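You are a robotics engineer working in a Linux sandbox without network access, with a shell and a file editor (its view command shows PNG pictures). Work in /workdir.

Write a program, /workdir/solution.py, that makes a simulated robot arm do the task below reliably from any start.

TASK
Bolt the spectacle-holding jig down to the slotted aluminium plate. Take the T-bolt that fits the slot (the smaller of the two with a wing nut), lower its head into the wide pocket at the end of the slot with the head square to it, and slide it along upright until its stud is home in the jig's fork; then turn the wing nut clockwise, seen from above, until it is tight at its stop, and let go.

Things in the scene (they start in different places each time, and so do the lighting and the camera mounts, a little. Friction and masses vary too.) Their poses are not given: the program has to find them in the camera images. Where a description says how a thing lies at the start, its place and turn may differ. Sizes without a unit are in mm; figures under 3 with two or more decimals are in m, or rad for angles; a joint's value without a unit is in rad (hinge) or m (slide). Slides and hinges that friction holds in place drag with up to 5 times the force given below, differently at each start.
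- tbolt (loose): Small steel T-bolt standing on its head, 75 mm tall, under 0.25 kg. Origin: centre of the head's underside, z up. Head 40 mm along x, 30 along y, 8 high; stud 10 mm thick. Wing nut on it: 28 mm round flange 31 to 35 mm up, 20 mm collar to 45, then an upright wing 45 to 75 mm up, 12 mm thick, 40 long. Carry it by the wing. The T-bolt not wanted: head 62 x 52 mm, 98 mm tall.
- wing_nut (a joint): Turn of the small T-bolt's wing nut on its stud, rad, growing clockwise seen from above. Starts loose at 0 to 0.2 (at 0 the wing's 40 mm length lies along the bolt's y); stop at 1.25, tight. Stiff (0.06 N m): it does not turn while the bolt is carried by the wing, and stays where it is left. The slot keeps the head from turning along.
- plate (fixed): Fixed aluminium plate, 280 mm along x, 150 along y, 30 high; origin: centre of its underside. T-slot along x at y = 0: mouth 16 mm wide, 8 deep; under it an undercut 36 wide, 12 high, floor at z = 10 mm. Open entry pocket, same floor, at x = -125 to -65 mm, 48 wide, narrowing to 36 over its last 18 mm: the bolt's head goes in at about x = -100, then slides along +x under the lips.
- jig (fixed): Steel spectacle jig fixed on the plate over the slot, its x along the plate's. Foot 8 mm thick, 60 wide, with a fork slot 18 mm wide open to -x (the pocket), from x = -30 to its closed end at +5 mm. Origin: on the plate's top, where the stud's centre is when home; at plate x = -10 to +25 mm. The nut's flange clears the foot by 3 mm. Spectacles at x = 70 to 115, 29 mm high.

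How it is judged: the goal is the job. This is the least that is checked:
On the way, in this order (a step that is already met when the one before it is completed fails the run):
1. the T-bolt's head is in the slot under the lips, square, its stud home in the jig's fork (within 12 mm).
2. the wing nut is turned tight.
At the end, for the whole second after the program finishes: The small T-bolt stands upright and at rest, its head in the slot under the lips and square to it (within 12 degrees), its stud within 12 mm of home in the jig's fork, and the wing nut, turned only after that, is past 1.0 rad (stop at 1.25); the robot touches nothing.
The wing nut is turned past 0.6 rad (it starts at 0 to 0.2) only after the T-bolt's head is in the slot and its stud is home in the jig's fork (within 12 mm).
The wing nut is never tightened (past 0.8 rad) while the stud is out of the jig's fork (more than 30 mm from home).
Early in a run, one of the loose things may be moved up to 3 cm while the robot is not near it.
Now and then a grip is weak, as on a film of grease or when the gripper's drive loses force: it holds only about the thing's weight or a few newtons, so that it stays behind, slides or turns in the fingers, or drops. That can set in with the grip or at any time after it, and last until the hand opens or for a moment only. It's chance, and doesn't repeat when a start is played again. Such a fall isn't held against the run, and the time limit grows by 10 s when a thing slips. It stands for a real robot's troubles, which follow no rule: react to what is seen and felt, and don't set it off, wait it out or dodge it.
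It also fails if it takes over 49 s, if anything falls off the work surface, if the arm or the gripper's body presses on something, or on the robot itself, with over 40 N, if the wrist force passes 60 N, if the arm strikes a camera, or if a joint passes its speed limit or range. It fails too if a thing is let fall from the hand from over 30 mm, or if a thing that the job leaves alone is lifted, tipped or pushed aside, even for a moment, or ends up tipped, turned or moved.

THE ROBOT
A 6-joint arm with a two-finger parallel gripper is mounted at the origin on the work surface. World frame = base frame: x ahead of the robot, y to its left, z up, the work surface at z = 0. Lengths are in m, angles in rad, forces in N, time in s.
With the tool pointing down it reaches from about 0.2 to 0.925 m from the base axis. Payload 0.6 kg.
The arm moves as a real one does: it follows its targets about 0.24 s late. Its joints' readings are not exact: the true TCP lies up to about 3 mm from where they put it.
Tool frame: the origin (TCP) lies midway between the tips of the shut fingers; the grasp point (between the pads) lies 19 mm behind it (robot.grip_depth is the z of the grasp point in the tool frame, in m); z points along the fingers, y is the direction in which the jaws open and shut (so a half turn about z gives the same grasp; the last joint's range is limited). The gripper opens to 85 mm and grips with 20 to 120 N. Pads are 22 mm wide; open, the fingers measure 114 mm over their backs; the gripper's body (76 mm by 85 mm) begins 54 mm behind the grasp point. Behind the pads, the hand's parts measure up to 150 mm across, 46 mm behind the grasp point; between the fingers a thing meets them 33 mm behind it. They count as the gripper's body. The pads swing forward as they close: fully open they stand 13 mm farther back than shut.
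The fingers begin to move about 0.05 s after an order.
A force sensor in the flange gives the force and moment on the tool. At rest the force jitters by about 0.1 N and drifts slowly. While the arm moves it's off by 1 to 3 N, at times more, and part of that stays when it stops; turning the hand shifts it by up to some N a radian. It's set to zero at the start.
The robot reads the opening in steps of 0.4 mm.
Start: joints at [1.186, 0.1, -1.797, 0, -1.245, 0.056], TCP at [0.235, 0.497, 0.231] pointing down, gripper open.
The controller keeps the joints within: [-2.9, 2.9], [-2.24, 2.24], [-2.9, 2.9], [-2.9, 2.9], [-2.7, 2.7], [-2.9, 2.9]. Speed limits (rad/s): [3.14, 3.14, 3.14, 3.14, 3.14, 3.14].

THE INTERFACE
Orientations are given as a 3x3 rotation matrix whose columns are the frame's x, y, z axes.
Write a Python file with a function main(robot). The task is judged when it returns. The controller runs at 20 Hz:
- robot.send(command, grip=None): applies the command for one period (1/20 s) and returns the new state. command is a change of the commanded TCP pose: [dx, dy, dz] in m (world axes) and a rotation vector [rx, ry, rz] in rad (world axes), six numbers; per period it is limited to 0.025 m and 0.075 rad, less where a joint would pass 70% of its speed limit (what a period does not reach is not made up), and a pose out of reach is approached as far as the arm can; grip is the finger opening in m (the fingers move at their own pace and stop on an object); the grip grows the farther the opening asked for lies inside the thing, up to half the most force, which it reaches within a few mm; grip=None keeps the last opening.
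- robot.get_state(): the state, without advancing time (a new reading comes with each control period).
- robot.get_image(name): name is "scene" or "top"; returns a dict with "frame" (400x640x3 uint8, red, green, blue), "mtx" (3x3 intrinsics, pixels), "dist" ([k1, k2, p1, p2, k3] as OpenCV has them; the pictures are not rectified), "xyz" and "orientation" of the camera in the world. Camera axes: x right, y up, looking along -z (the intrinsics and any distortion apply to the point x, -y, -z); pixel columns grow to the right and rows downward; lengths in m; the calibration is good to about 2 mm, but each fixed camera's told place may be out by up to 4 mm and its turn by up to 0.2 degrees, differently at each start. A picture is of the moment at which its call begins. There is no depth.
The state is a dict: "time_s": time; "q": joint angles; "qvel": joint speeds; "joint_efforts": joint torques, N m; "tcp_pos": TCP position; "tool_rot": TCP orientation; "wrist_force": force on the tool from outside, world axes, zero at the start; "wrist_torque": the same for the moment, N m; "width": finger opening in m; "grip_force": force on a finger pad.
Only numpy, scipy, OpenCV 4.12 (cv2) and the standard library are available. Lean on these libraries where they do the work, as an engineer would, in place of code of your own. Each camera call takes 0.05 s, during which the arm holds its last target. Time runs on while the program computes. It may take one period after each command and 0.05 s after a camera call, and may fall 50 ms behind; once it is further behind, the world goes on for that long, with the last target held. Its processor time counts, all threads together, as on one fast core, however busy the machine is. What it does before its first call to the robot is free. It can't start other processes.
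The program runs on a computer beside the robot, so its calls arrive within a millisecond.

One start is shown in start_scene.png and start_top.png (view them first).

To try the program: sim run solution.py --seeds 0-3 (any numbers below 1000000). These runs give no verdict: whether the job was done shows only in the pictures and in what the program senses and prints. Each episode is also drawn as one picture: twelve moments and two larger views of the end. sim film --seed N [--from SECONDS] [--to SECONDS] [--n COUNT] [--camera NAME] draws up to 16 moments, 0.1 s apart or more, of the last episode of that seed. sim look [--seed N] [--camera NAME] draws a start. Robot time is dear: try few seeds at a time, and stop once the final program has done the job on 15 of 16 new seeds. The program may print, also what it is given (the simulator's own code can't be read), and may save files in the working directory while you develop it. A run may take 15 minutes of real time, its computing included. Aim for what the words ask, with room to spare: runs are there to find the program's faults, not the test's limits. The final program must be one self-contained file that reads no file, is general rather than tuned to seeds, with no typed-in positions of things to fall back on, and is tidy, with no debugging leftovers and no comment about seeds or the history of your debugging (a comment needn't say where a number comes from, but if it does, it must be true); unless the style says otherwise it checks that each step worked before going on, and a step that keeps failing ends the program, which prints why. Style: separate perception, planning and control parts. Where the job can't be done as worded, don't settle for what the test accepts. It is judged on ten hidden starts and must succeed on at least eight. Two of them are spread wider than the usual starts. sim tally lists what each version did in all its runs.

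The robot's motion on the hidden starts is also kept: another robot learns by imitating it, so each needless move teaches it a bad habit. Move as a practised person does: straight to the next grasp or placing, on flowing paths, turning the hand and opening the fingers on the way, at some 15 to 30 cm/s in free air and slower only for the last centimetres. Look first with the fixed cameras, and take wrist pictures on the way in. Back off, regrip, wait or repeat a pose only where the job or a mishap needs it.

View /workdir/start_scene.png

View /workdir/start_top.png

```bash
cd /workdir; ls -la; sim --help; nproc; python3 -V
```

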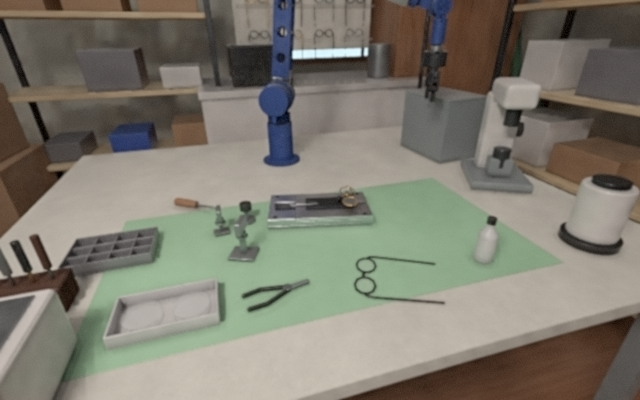

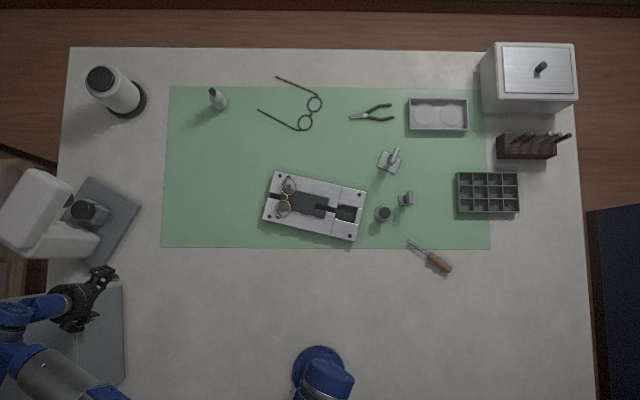

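```text
total 644
drwxr-xr-x  3 agent agent   4096 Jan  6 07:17 .
drwxr-xr-x 23 root  root    4096 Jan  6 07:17 ..
drwxr-xr-x  2 agent agent   4096 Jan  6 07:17 pics
-rw-r--r--  1 agent agent 318519 Jan  1  1970 start_scene.png
-rw-r--r--  1 agent agent 323670 Jan  1  1970 start_top.png
usage: sim [-h] {run,look,film,tally} ...

positional arguments:
  {run,look,film,tally}

options:
  -h, --help            show this help message and exit
4
Python 3.13.15
```

```bash
cd /workdir; for c in run look film tally; do sim $c --help; done; ls pics
cat > cap.py <<'E'
import numpy as np, pickle, time, os
def main(robot):
    s=robot.get_state(); print(s, robot.grip_depth, [a for a in dir(robot) if not a.startswith('_')])
    out={}
    for n in ('top','scene'):
        out[n]=[robot.get_image(n) for i in range(4)]
        print({k:v for k,v in out[n][0].items() if k!='frame'})
    k=0
    while os.path.exists(f'data/cap{k}.pkl'): k+=1
    pickle.dump(out,open(f'data/cap{k}.pkl','wb'))
    print('saved',k)
E
mkdir -p data; time sim run cap.py --seeds 0-1; ls data pics
```

```text
usage: sim run [-h] [--seeds SEEDS] [--film] program

positional arguments:
  program

options:
  -h, --help     show this help message and exit
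  --seeds SEEDS
  --film
usage: sim look [-h] [--seed SEED] [--camera CAMERA]

options:
  -h, --help       show this help message and exit
  --seed SEED
  --camera CAMERA
usage: sim film [-h] [--seed SEED] [--from START] [--to STOP] [--n N]
                [--camera CAMERA]

options:
  -h, --help       show this help message and exit
  --seed SEED
  --from START
  --to STOP
  --n N
  --camera CAMERA
usage: sim tally [-h] [program]

positional arguments:
  program

options:
  -h, --help  show this help message and exit
seed 0: ran (1.7 s)
  peaks (forces smoothed over 0.04 s; joint_speed as a share of its limit): {'wrist_N': 0.02, 'joint_speed': 0.0}
  printed:
    {'time_s': 0.0, 'q': array([ 1.18639854e+00,  1.00316864e-01, -1.79842594e+00,  6.49298468e-05,
           -1.24474025e+00,  5.63955722e-02]), 'qvel': array([ 1.16977955e-03, -4.01239760e-04, -2.44769441e-03, -8.67214253e-04,
           -7.15731002e-06, -1.52710646e-04]), 'joint_efforts': array([ 4.30962599e-03, -1.68390530e+01,  1.39782635e+01, -4.58502567e-01,
            8.53527464e-03,  2.96818109e-03]), 'tcp_pos': array([0.23437937, 0.49683601, 0.23035916]), 'tool_rot': array([[ 4.26675259e-01,  9.04404576e-01, -7.65922819e-04],
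           [ 9.04402923e-01, -4.26675944e-01, -1.72938309e-03],
           [-1.89086283e-03,  4.51821441e-05, -9.99998211e-01]]), 'wrist_force': array([0., 0., 0.]), 'wrist_torque': array([-4.59878132e-05, -6.47063224e-04,  3.91415273e-04]), 'grip_force': 0.0, 'width': 0.085376} -0.0187 ['IKError', 'get_image', 'get_state', 'grip_depth', 'send']
    {'mtx': array([[399.48094908,   0.        , 322.30744212],
           [  0.        , 399.48094908, 198.60318226],
           [  0.        ,   0.        ,   1.        ]]), 'dist': array([-0.02049461,  0.        ,  0.        ,  0.        ,  0.        ]), 'xyz': array([ 0.33540275, -0.00326007,  1.18149961]), 'orientation': array([[-0.00590778,  0.99133067, -0.13125775],
           [-0.99998042, -0.00558604,  0.00281928],
           [ 0.00206162,  0.13127183,  0.99134427]])}
    {'mtx': array([[336.44548963,   0.        , 315.52036882],
           [  0.        , 336.44548963, 194.28307207],
           [  0.        ,   0.        ,   1.        ]]), 'dist': array([0.02501898, 0.        , 0.        , 0.        , 0.        ]), 'xyz': array([ 1.25669499, -0.23404808,  0.47593054]), 'orientation': array([[ 0.2936021 , -0.4476585 ,  0.8446299 ],
           [ 0.95591761,  0.13342809, -0.26156924],
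           [ 0.00439634,  0.88419388,  0.46709941]])}
    saved 0
seed 1: ran (1.7 s)
  peaks (forces smoothed over 0.04 s; joint_speed as a share of its limit): {'wrist_N': 0.02, 'joint_speed': 0.0}
  printed:
    {'time_s': 0.0, 'q': array([ 1.18640060e+00,  1.00318749e-01, -1.79842881e+00,  6.28825413e-05,
           -1.24473967e+00,  5.64010125e-02]), 'qvel': array([-0.00022154,  0.00057955, -0.00215095, -0.00011359,  0.00386446,
            0.00160282]), 'joint_efforts': array([ 5.91218581e-03, -1.68487437e+01,  1.39819211e+01, -4.57405087e-01,
            1.67015628e-02,  6.89401436e-03]), 'tcp_pos': array([0.23437844, 0.49683517, 0.23035676]), 'tool_rot': array([[ 4.26677724e-01,  9.04403413e-01, -7.65685962e-04],
           [ 9.04401752e-01, -4.26678408e-01, -1.73397982e-03],
           [-1.89491893e-03,  4.73628355e-05, -9.99998204e-01]]), 'wrist_force': array([0., 0., 0.]), 'wrist_torque': array([0.00749983, 0.0049996 , 0.00282602]), 'grip_force': 0.0, 'width': 0.085376} -0.0187 ['IKError', 'get_image', 'get_state', 'grip_depth', 'send']
    {'mtx': array([[399.48094908,   0.        , 322.30744212],
           [  0.        , 399.48094908, 198.60318226],
           [  0.        ,   0.        ,   1.        ]]), 'dist': array([-0.02049461,  0.        ,  0.        ,  0.        ,  0.        ]), 'xyz': array([0.32037028, 0.00655751, 1.20414699]), 'orientation': array([[-2.00720082e-02,  9.89937397e-01, -1.40075207e-01],
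           [-9.99795985e-01, -2.01905305e-02,  5.75062178e-04],
           [-2.25891719e-03,  1.40058172e-01,  9.90140700e-01]])}
    {'mtx': array([[336.44548963,   0.        , 315.52036882],
           [  0.        , 336.44548963, 194.28307207],
           [  0.        ,   0.        ,   1.        ]]), 'dist': array([0.02501898, 0.        , 0.        , 0.        , 0.        ]), 'xyz': array([ 1.25862318, -0.25604604,  0.43947139]), 'orientation': array([[ 0.32502222, -0.41254453,  0.85098036],
           [ 0.94567134,  0.13403302, -0.29621085],
           [ 0.0081407 ,  0.90102284,  0.43369524]])}
    saved 1
2 run
data:
cap0.pkl
cap1.pkl

pics:

real	0m16.232s
user	0m0.043s
sys	0m0.012s
```

```bash
cd /workdir; sed -i '/print(s\|print({/d; s/    s=robot.get_state();.*//' cap.py; sim run cap.py --seeds 2-15 | grep -E 'seed|saved' | tr '\n' ' '
cat > mont.py <<'E'
import pickle,cv2,numpy as np
for cam,sl in (('top',np.s_[100:320,180:500]),('scene',np.s_[130:350,140:460])):
    ims=[]
    for k in range(16):
        d=pickle.load(open(f'data/cap{k}.pkl','rb'))
        ims.append(cv2.resize(d[cam][0]['frame'][sl][...,::-1],None,fx=1.5,fy=1.5,interpolation=cv2.INTER_CUBIC))
    cv2.imwrite(f'pics/m_{cam}.png',np.vstack([np.hstack(ims[i*4:i*4+4]) for i in range(4)]))
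E
python3 mont.py; ls . pics
```

View /workdir/pics/m_top.png

View /workdir/pics/m_scene.png

```text
seed 2: ran (1.7 s)     saved 4 seed 3: ran (1.7 s)     saved 2 seed 4: ran (1.7 s)     saved 3 seed 5: ran (1.7 s)     saved 5 seed 6: ran (1.7 s)     saved 7 seed 7: ran (1.7 s)     saved 6 seed 8: ran (1.7 s)     saved 8 seed 9: ran (1.7 s)     saved 9 seed 10: ran (1.7 s)     saved 10 seed 11: ran (1.7 s)     saved 11 seed 12: ran (1.7 s)     saved 12 seed 13: ran (1.7 s)     saved 13 seed 14: ran (1.7 s)     saved 14 seed 15: ran (1.7 s)     saved 15 .:
cap.py
data
mont.py
pics
start_scene.png
start_top.png

pics:
m_scene.png
m_top.png
```

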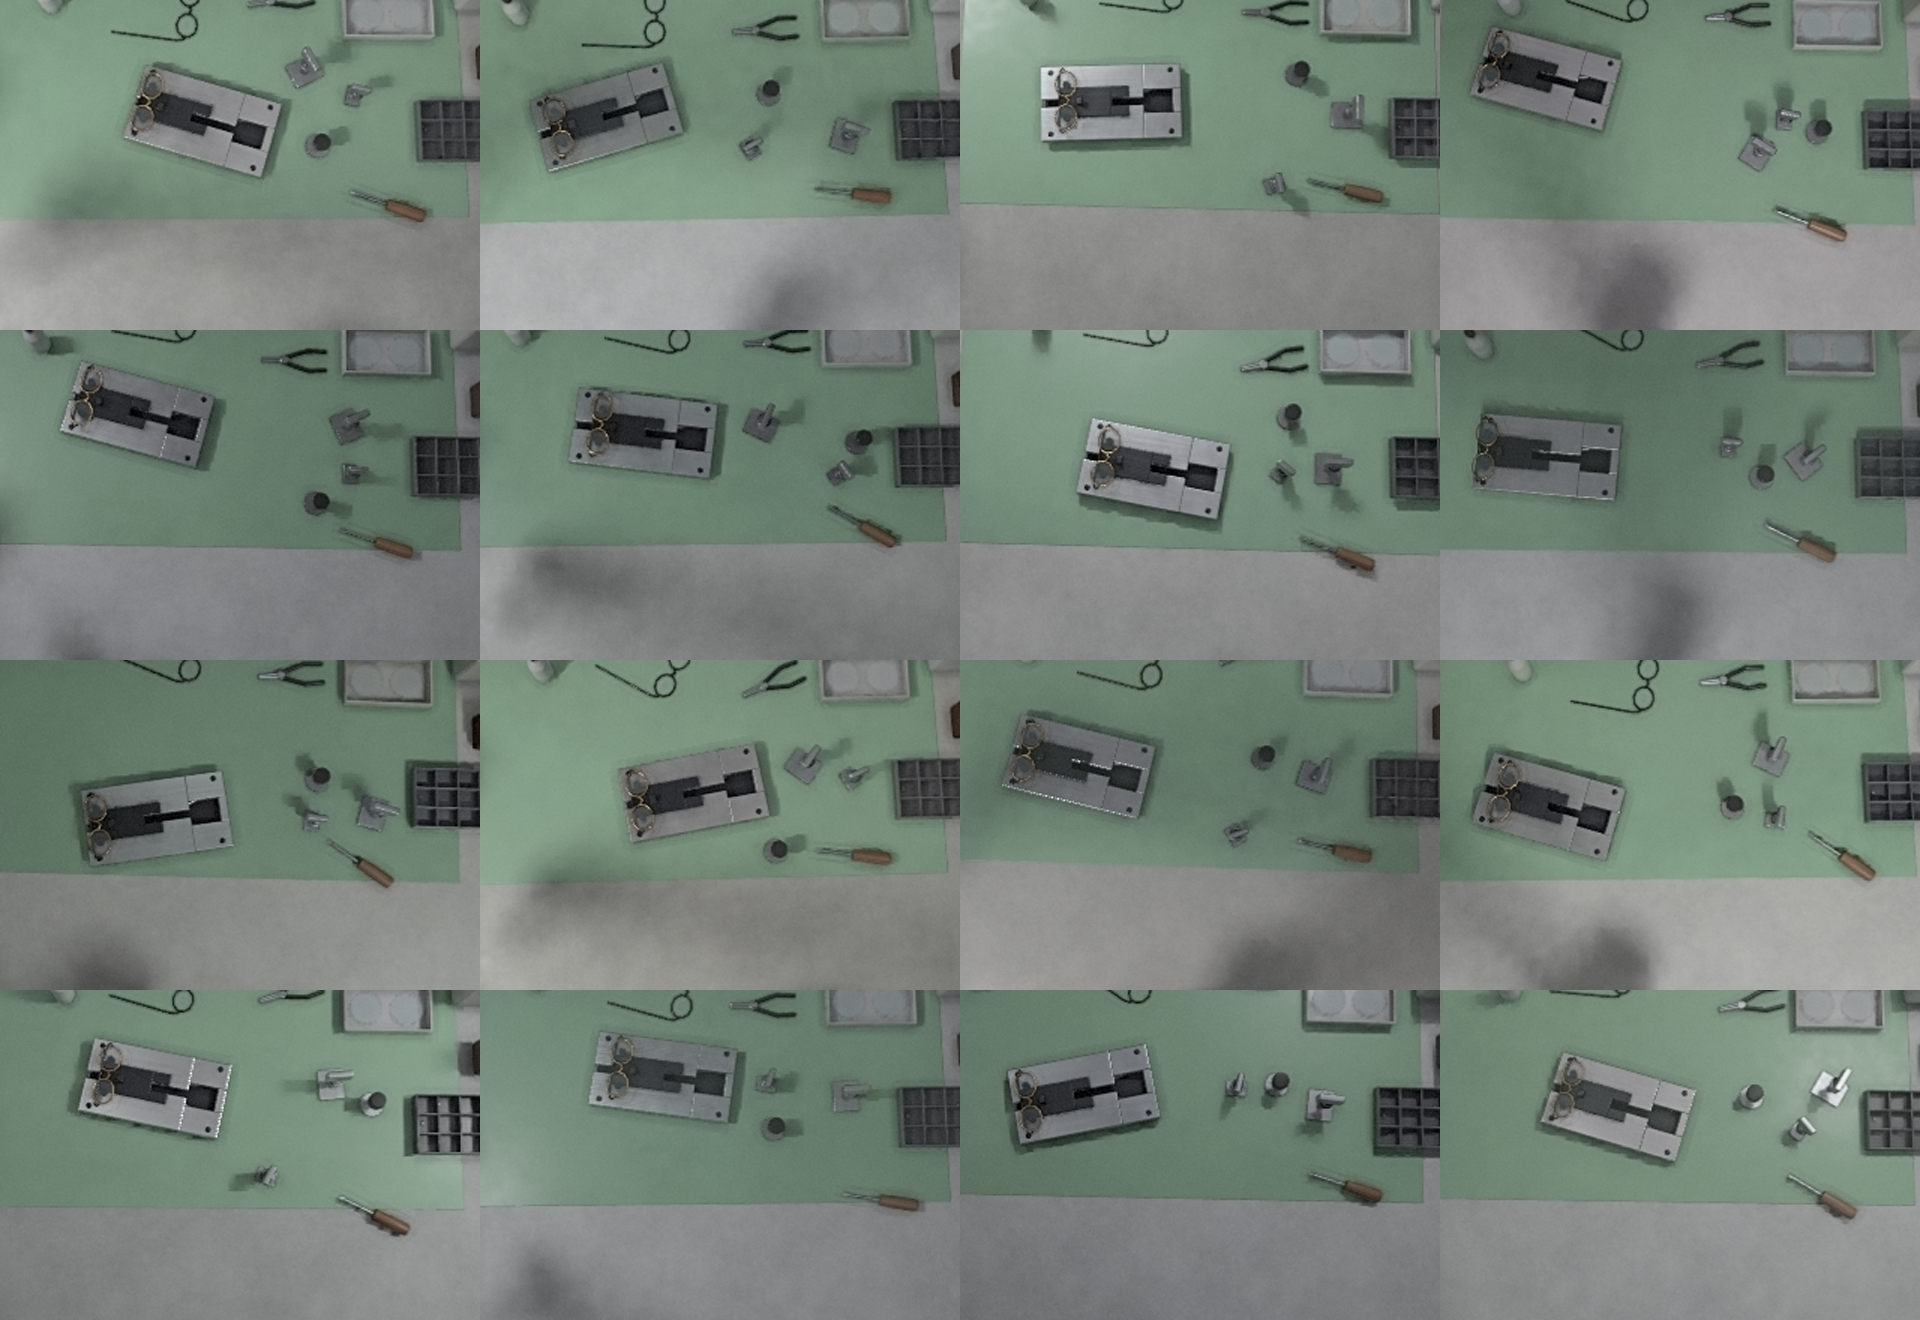

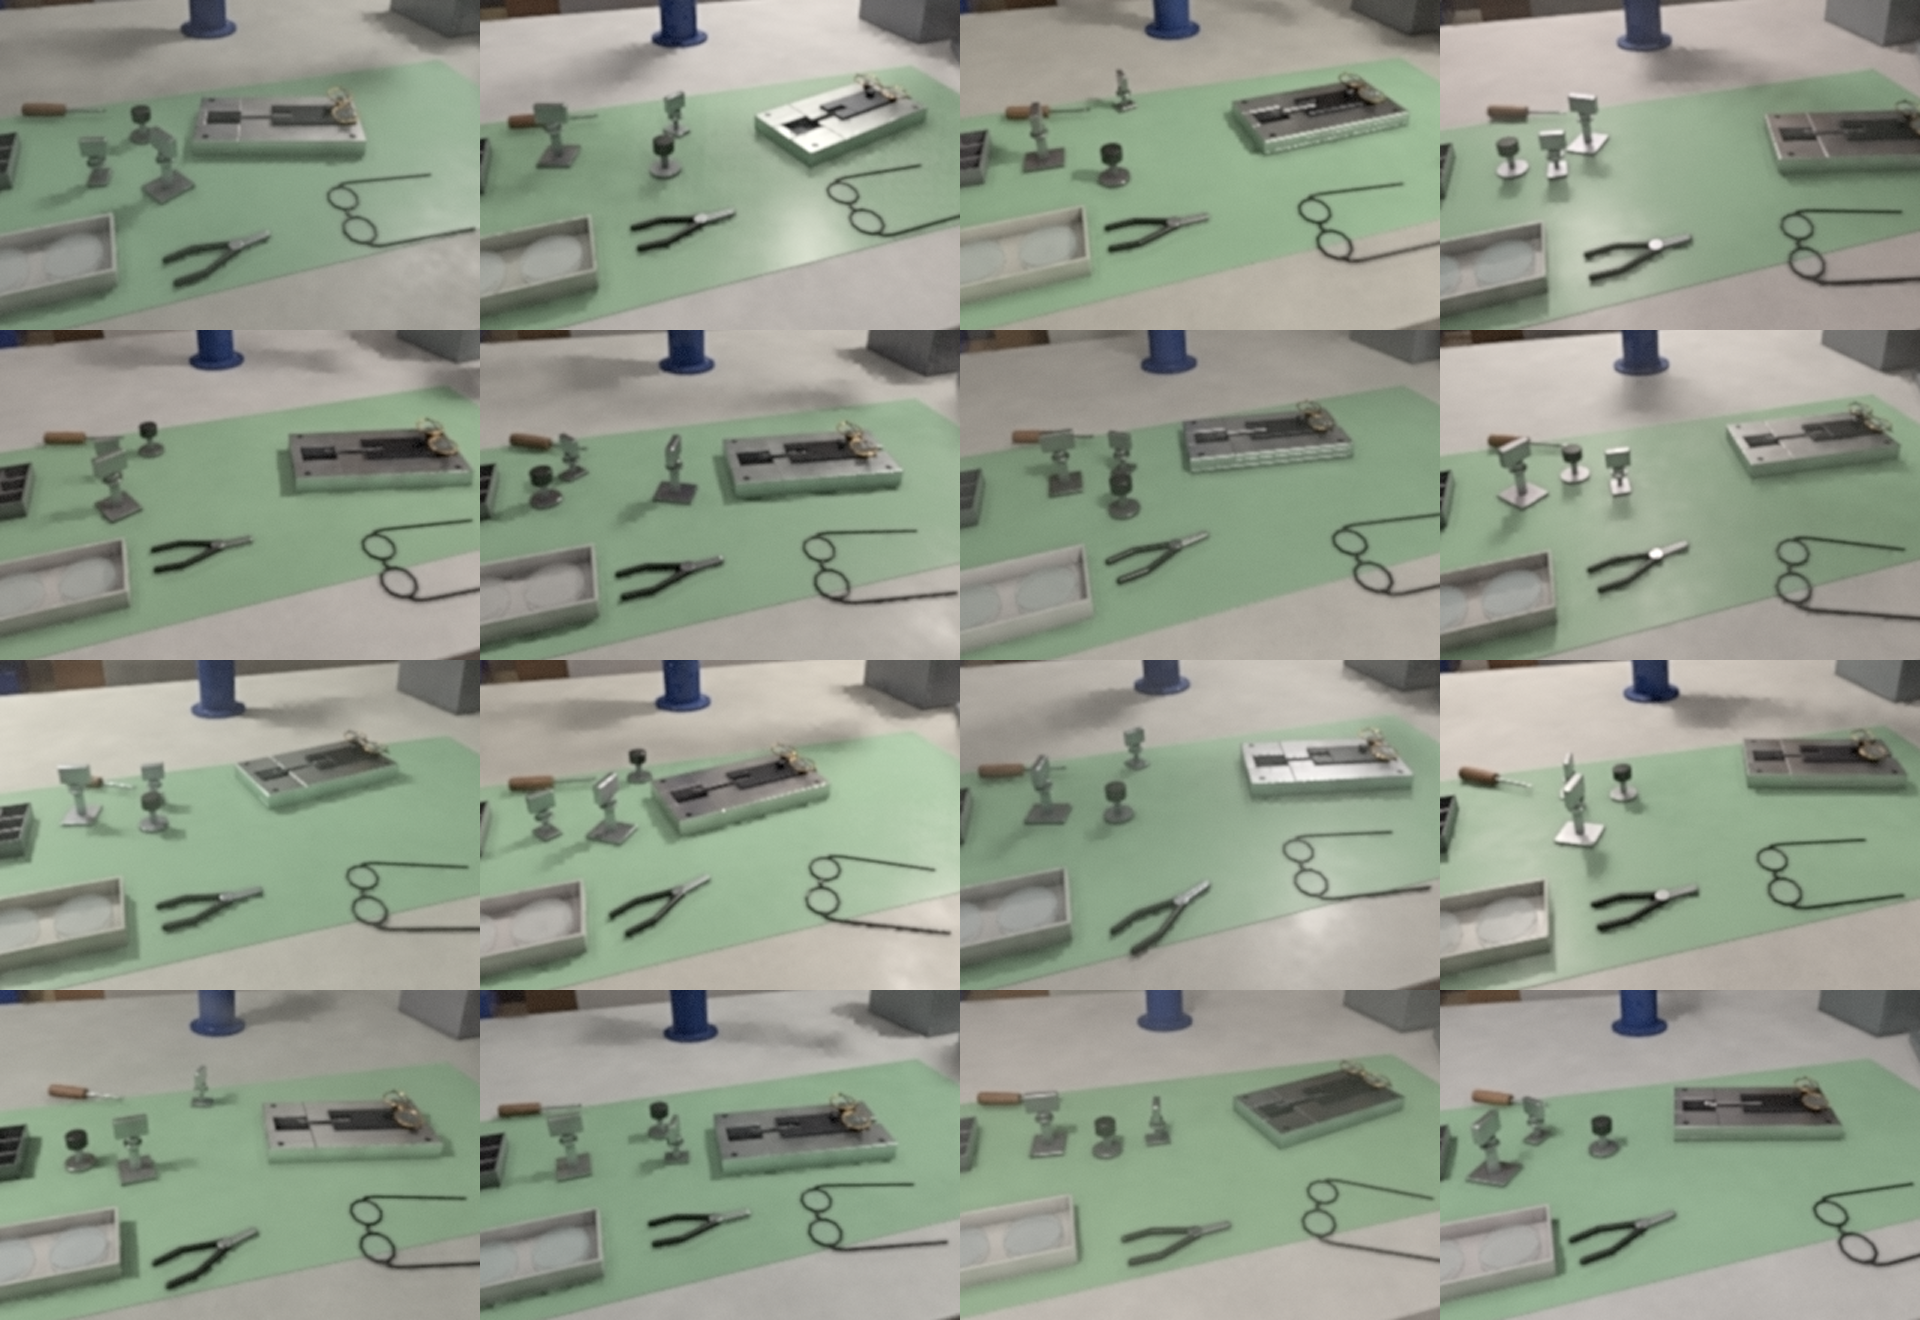

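```bash
cd /workdir; cat > z.py <<'E'
import pickle,cv2,numpy as np
# approx px of small bolt in top montage
P=[(357,94),(751,146),(1274,184),(1787,118),(352,472),(840,473),(1281,473),(1729,446),(313,821),(852,776),(1237,833),(1774,817),(266,1175),(766,1081),(1236,1086),(1801,1130)]
ims=[];ims2=[]
for k,(x,y) in enumerate(P):
    d=pickle.load(open(f'data/cap{k}.pkl','rb'))
    u=int((x%480)/1.5+180);v=int((y%330)/1.5+100)
    f=np.mean([i['frame'] for i in d['top']],0)
    c=f[v-16:v+16,u-16:u+16,::-1]
    ims.append(cv2.resize(np.clip(c*1.4,0,255).astype('uint8'),None,fx=12,fy=12,interpolation=cv2.INTER_CUBIC))
    print(k,np.std([i['frame'].astype(float) for i in d['top']],0,ddof=1).mean(),np.std([i['frame'].astype(float) for i in d['scene']],0,ddof=1).mean())
cv2.imwrite('pics/z.png',np.vstack([np.hstack(ims[i*4:i*4+4]) for i in range(4)]))
d=pickle.load(open(f'data/cap0.pkl','rb'))
a=cv2.resize(d['top'][0]['frame'][120:230,250:450,::-1],None,fx=8,fy=8,interpolation=cv2.INTER_NEAREST)
b=cv2.resize(d['scene'][0]['frame'][175:275,190:390,::-1],None,fx=8,fy=8,interpolation=cv2.INTER_NEAREST)
cv2.imwrite('pics/z2.png',np.vstack([a,b]))
E
python3 z.py
```

View /workdir/pics/z.png

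View /workdir/pics/z2.png

```text
0 1.6210422923060386 1.540805065429935
1 1.575544295109843 1.460572108354356
2 1.6053025471889104 1.4193049469047418
3 1.6692842268113297 1.5823373663934721
4 1.8481206241847363 1.5100520585719903
5 1.8895727665643245 1.542102038971671
6 1.5922264970291145 1.5186359270512422
7 1.7806515316091482 1.5322382665440546
8 1.992542041097707 1.3896772006631217
9 1.6695705752794616 1.3549225947129038
10 1.7775541958617074 1.4304933058764309
11 1.5886003916825706 1.4482857311679942
12 1.6355808961096097 1.5367449771360513
13 1.7184603769755729 1.5031944405832074
14 1.8099257485651155 1.4040742509194255
15 1.526229521421724 1.4764282582460837
```

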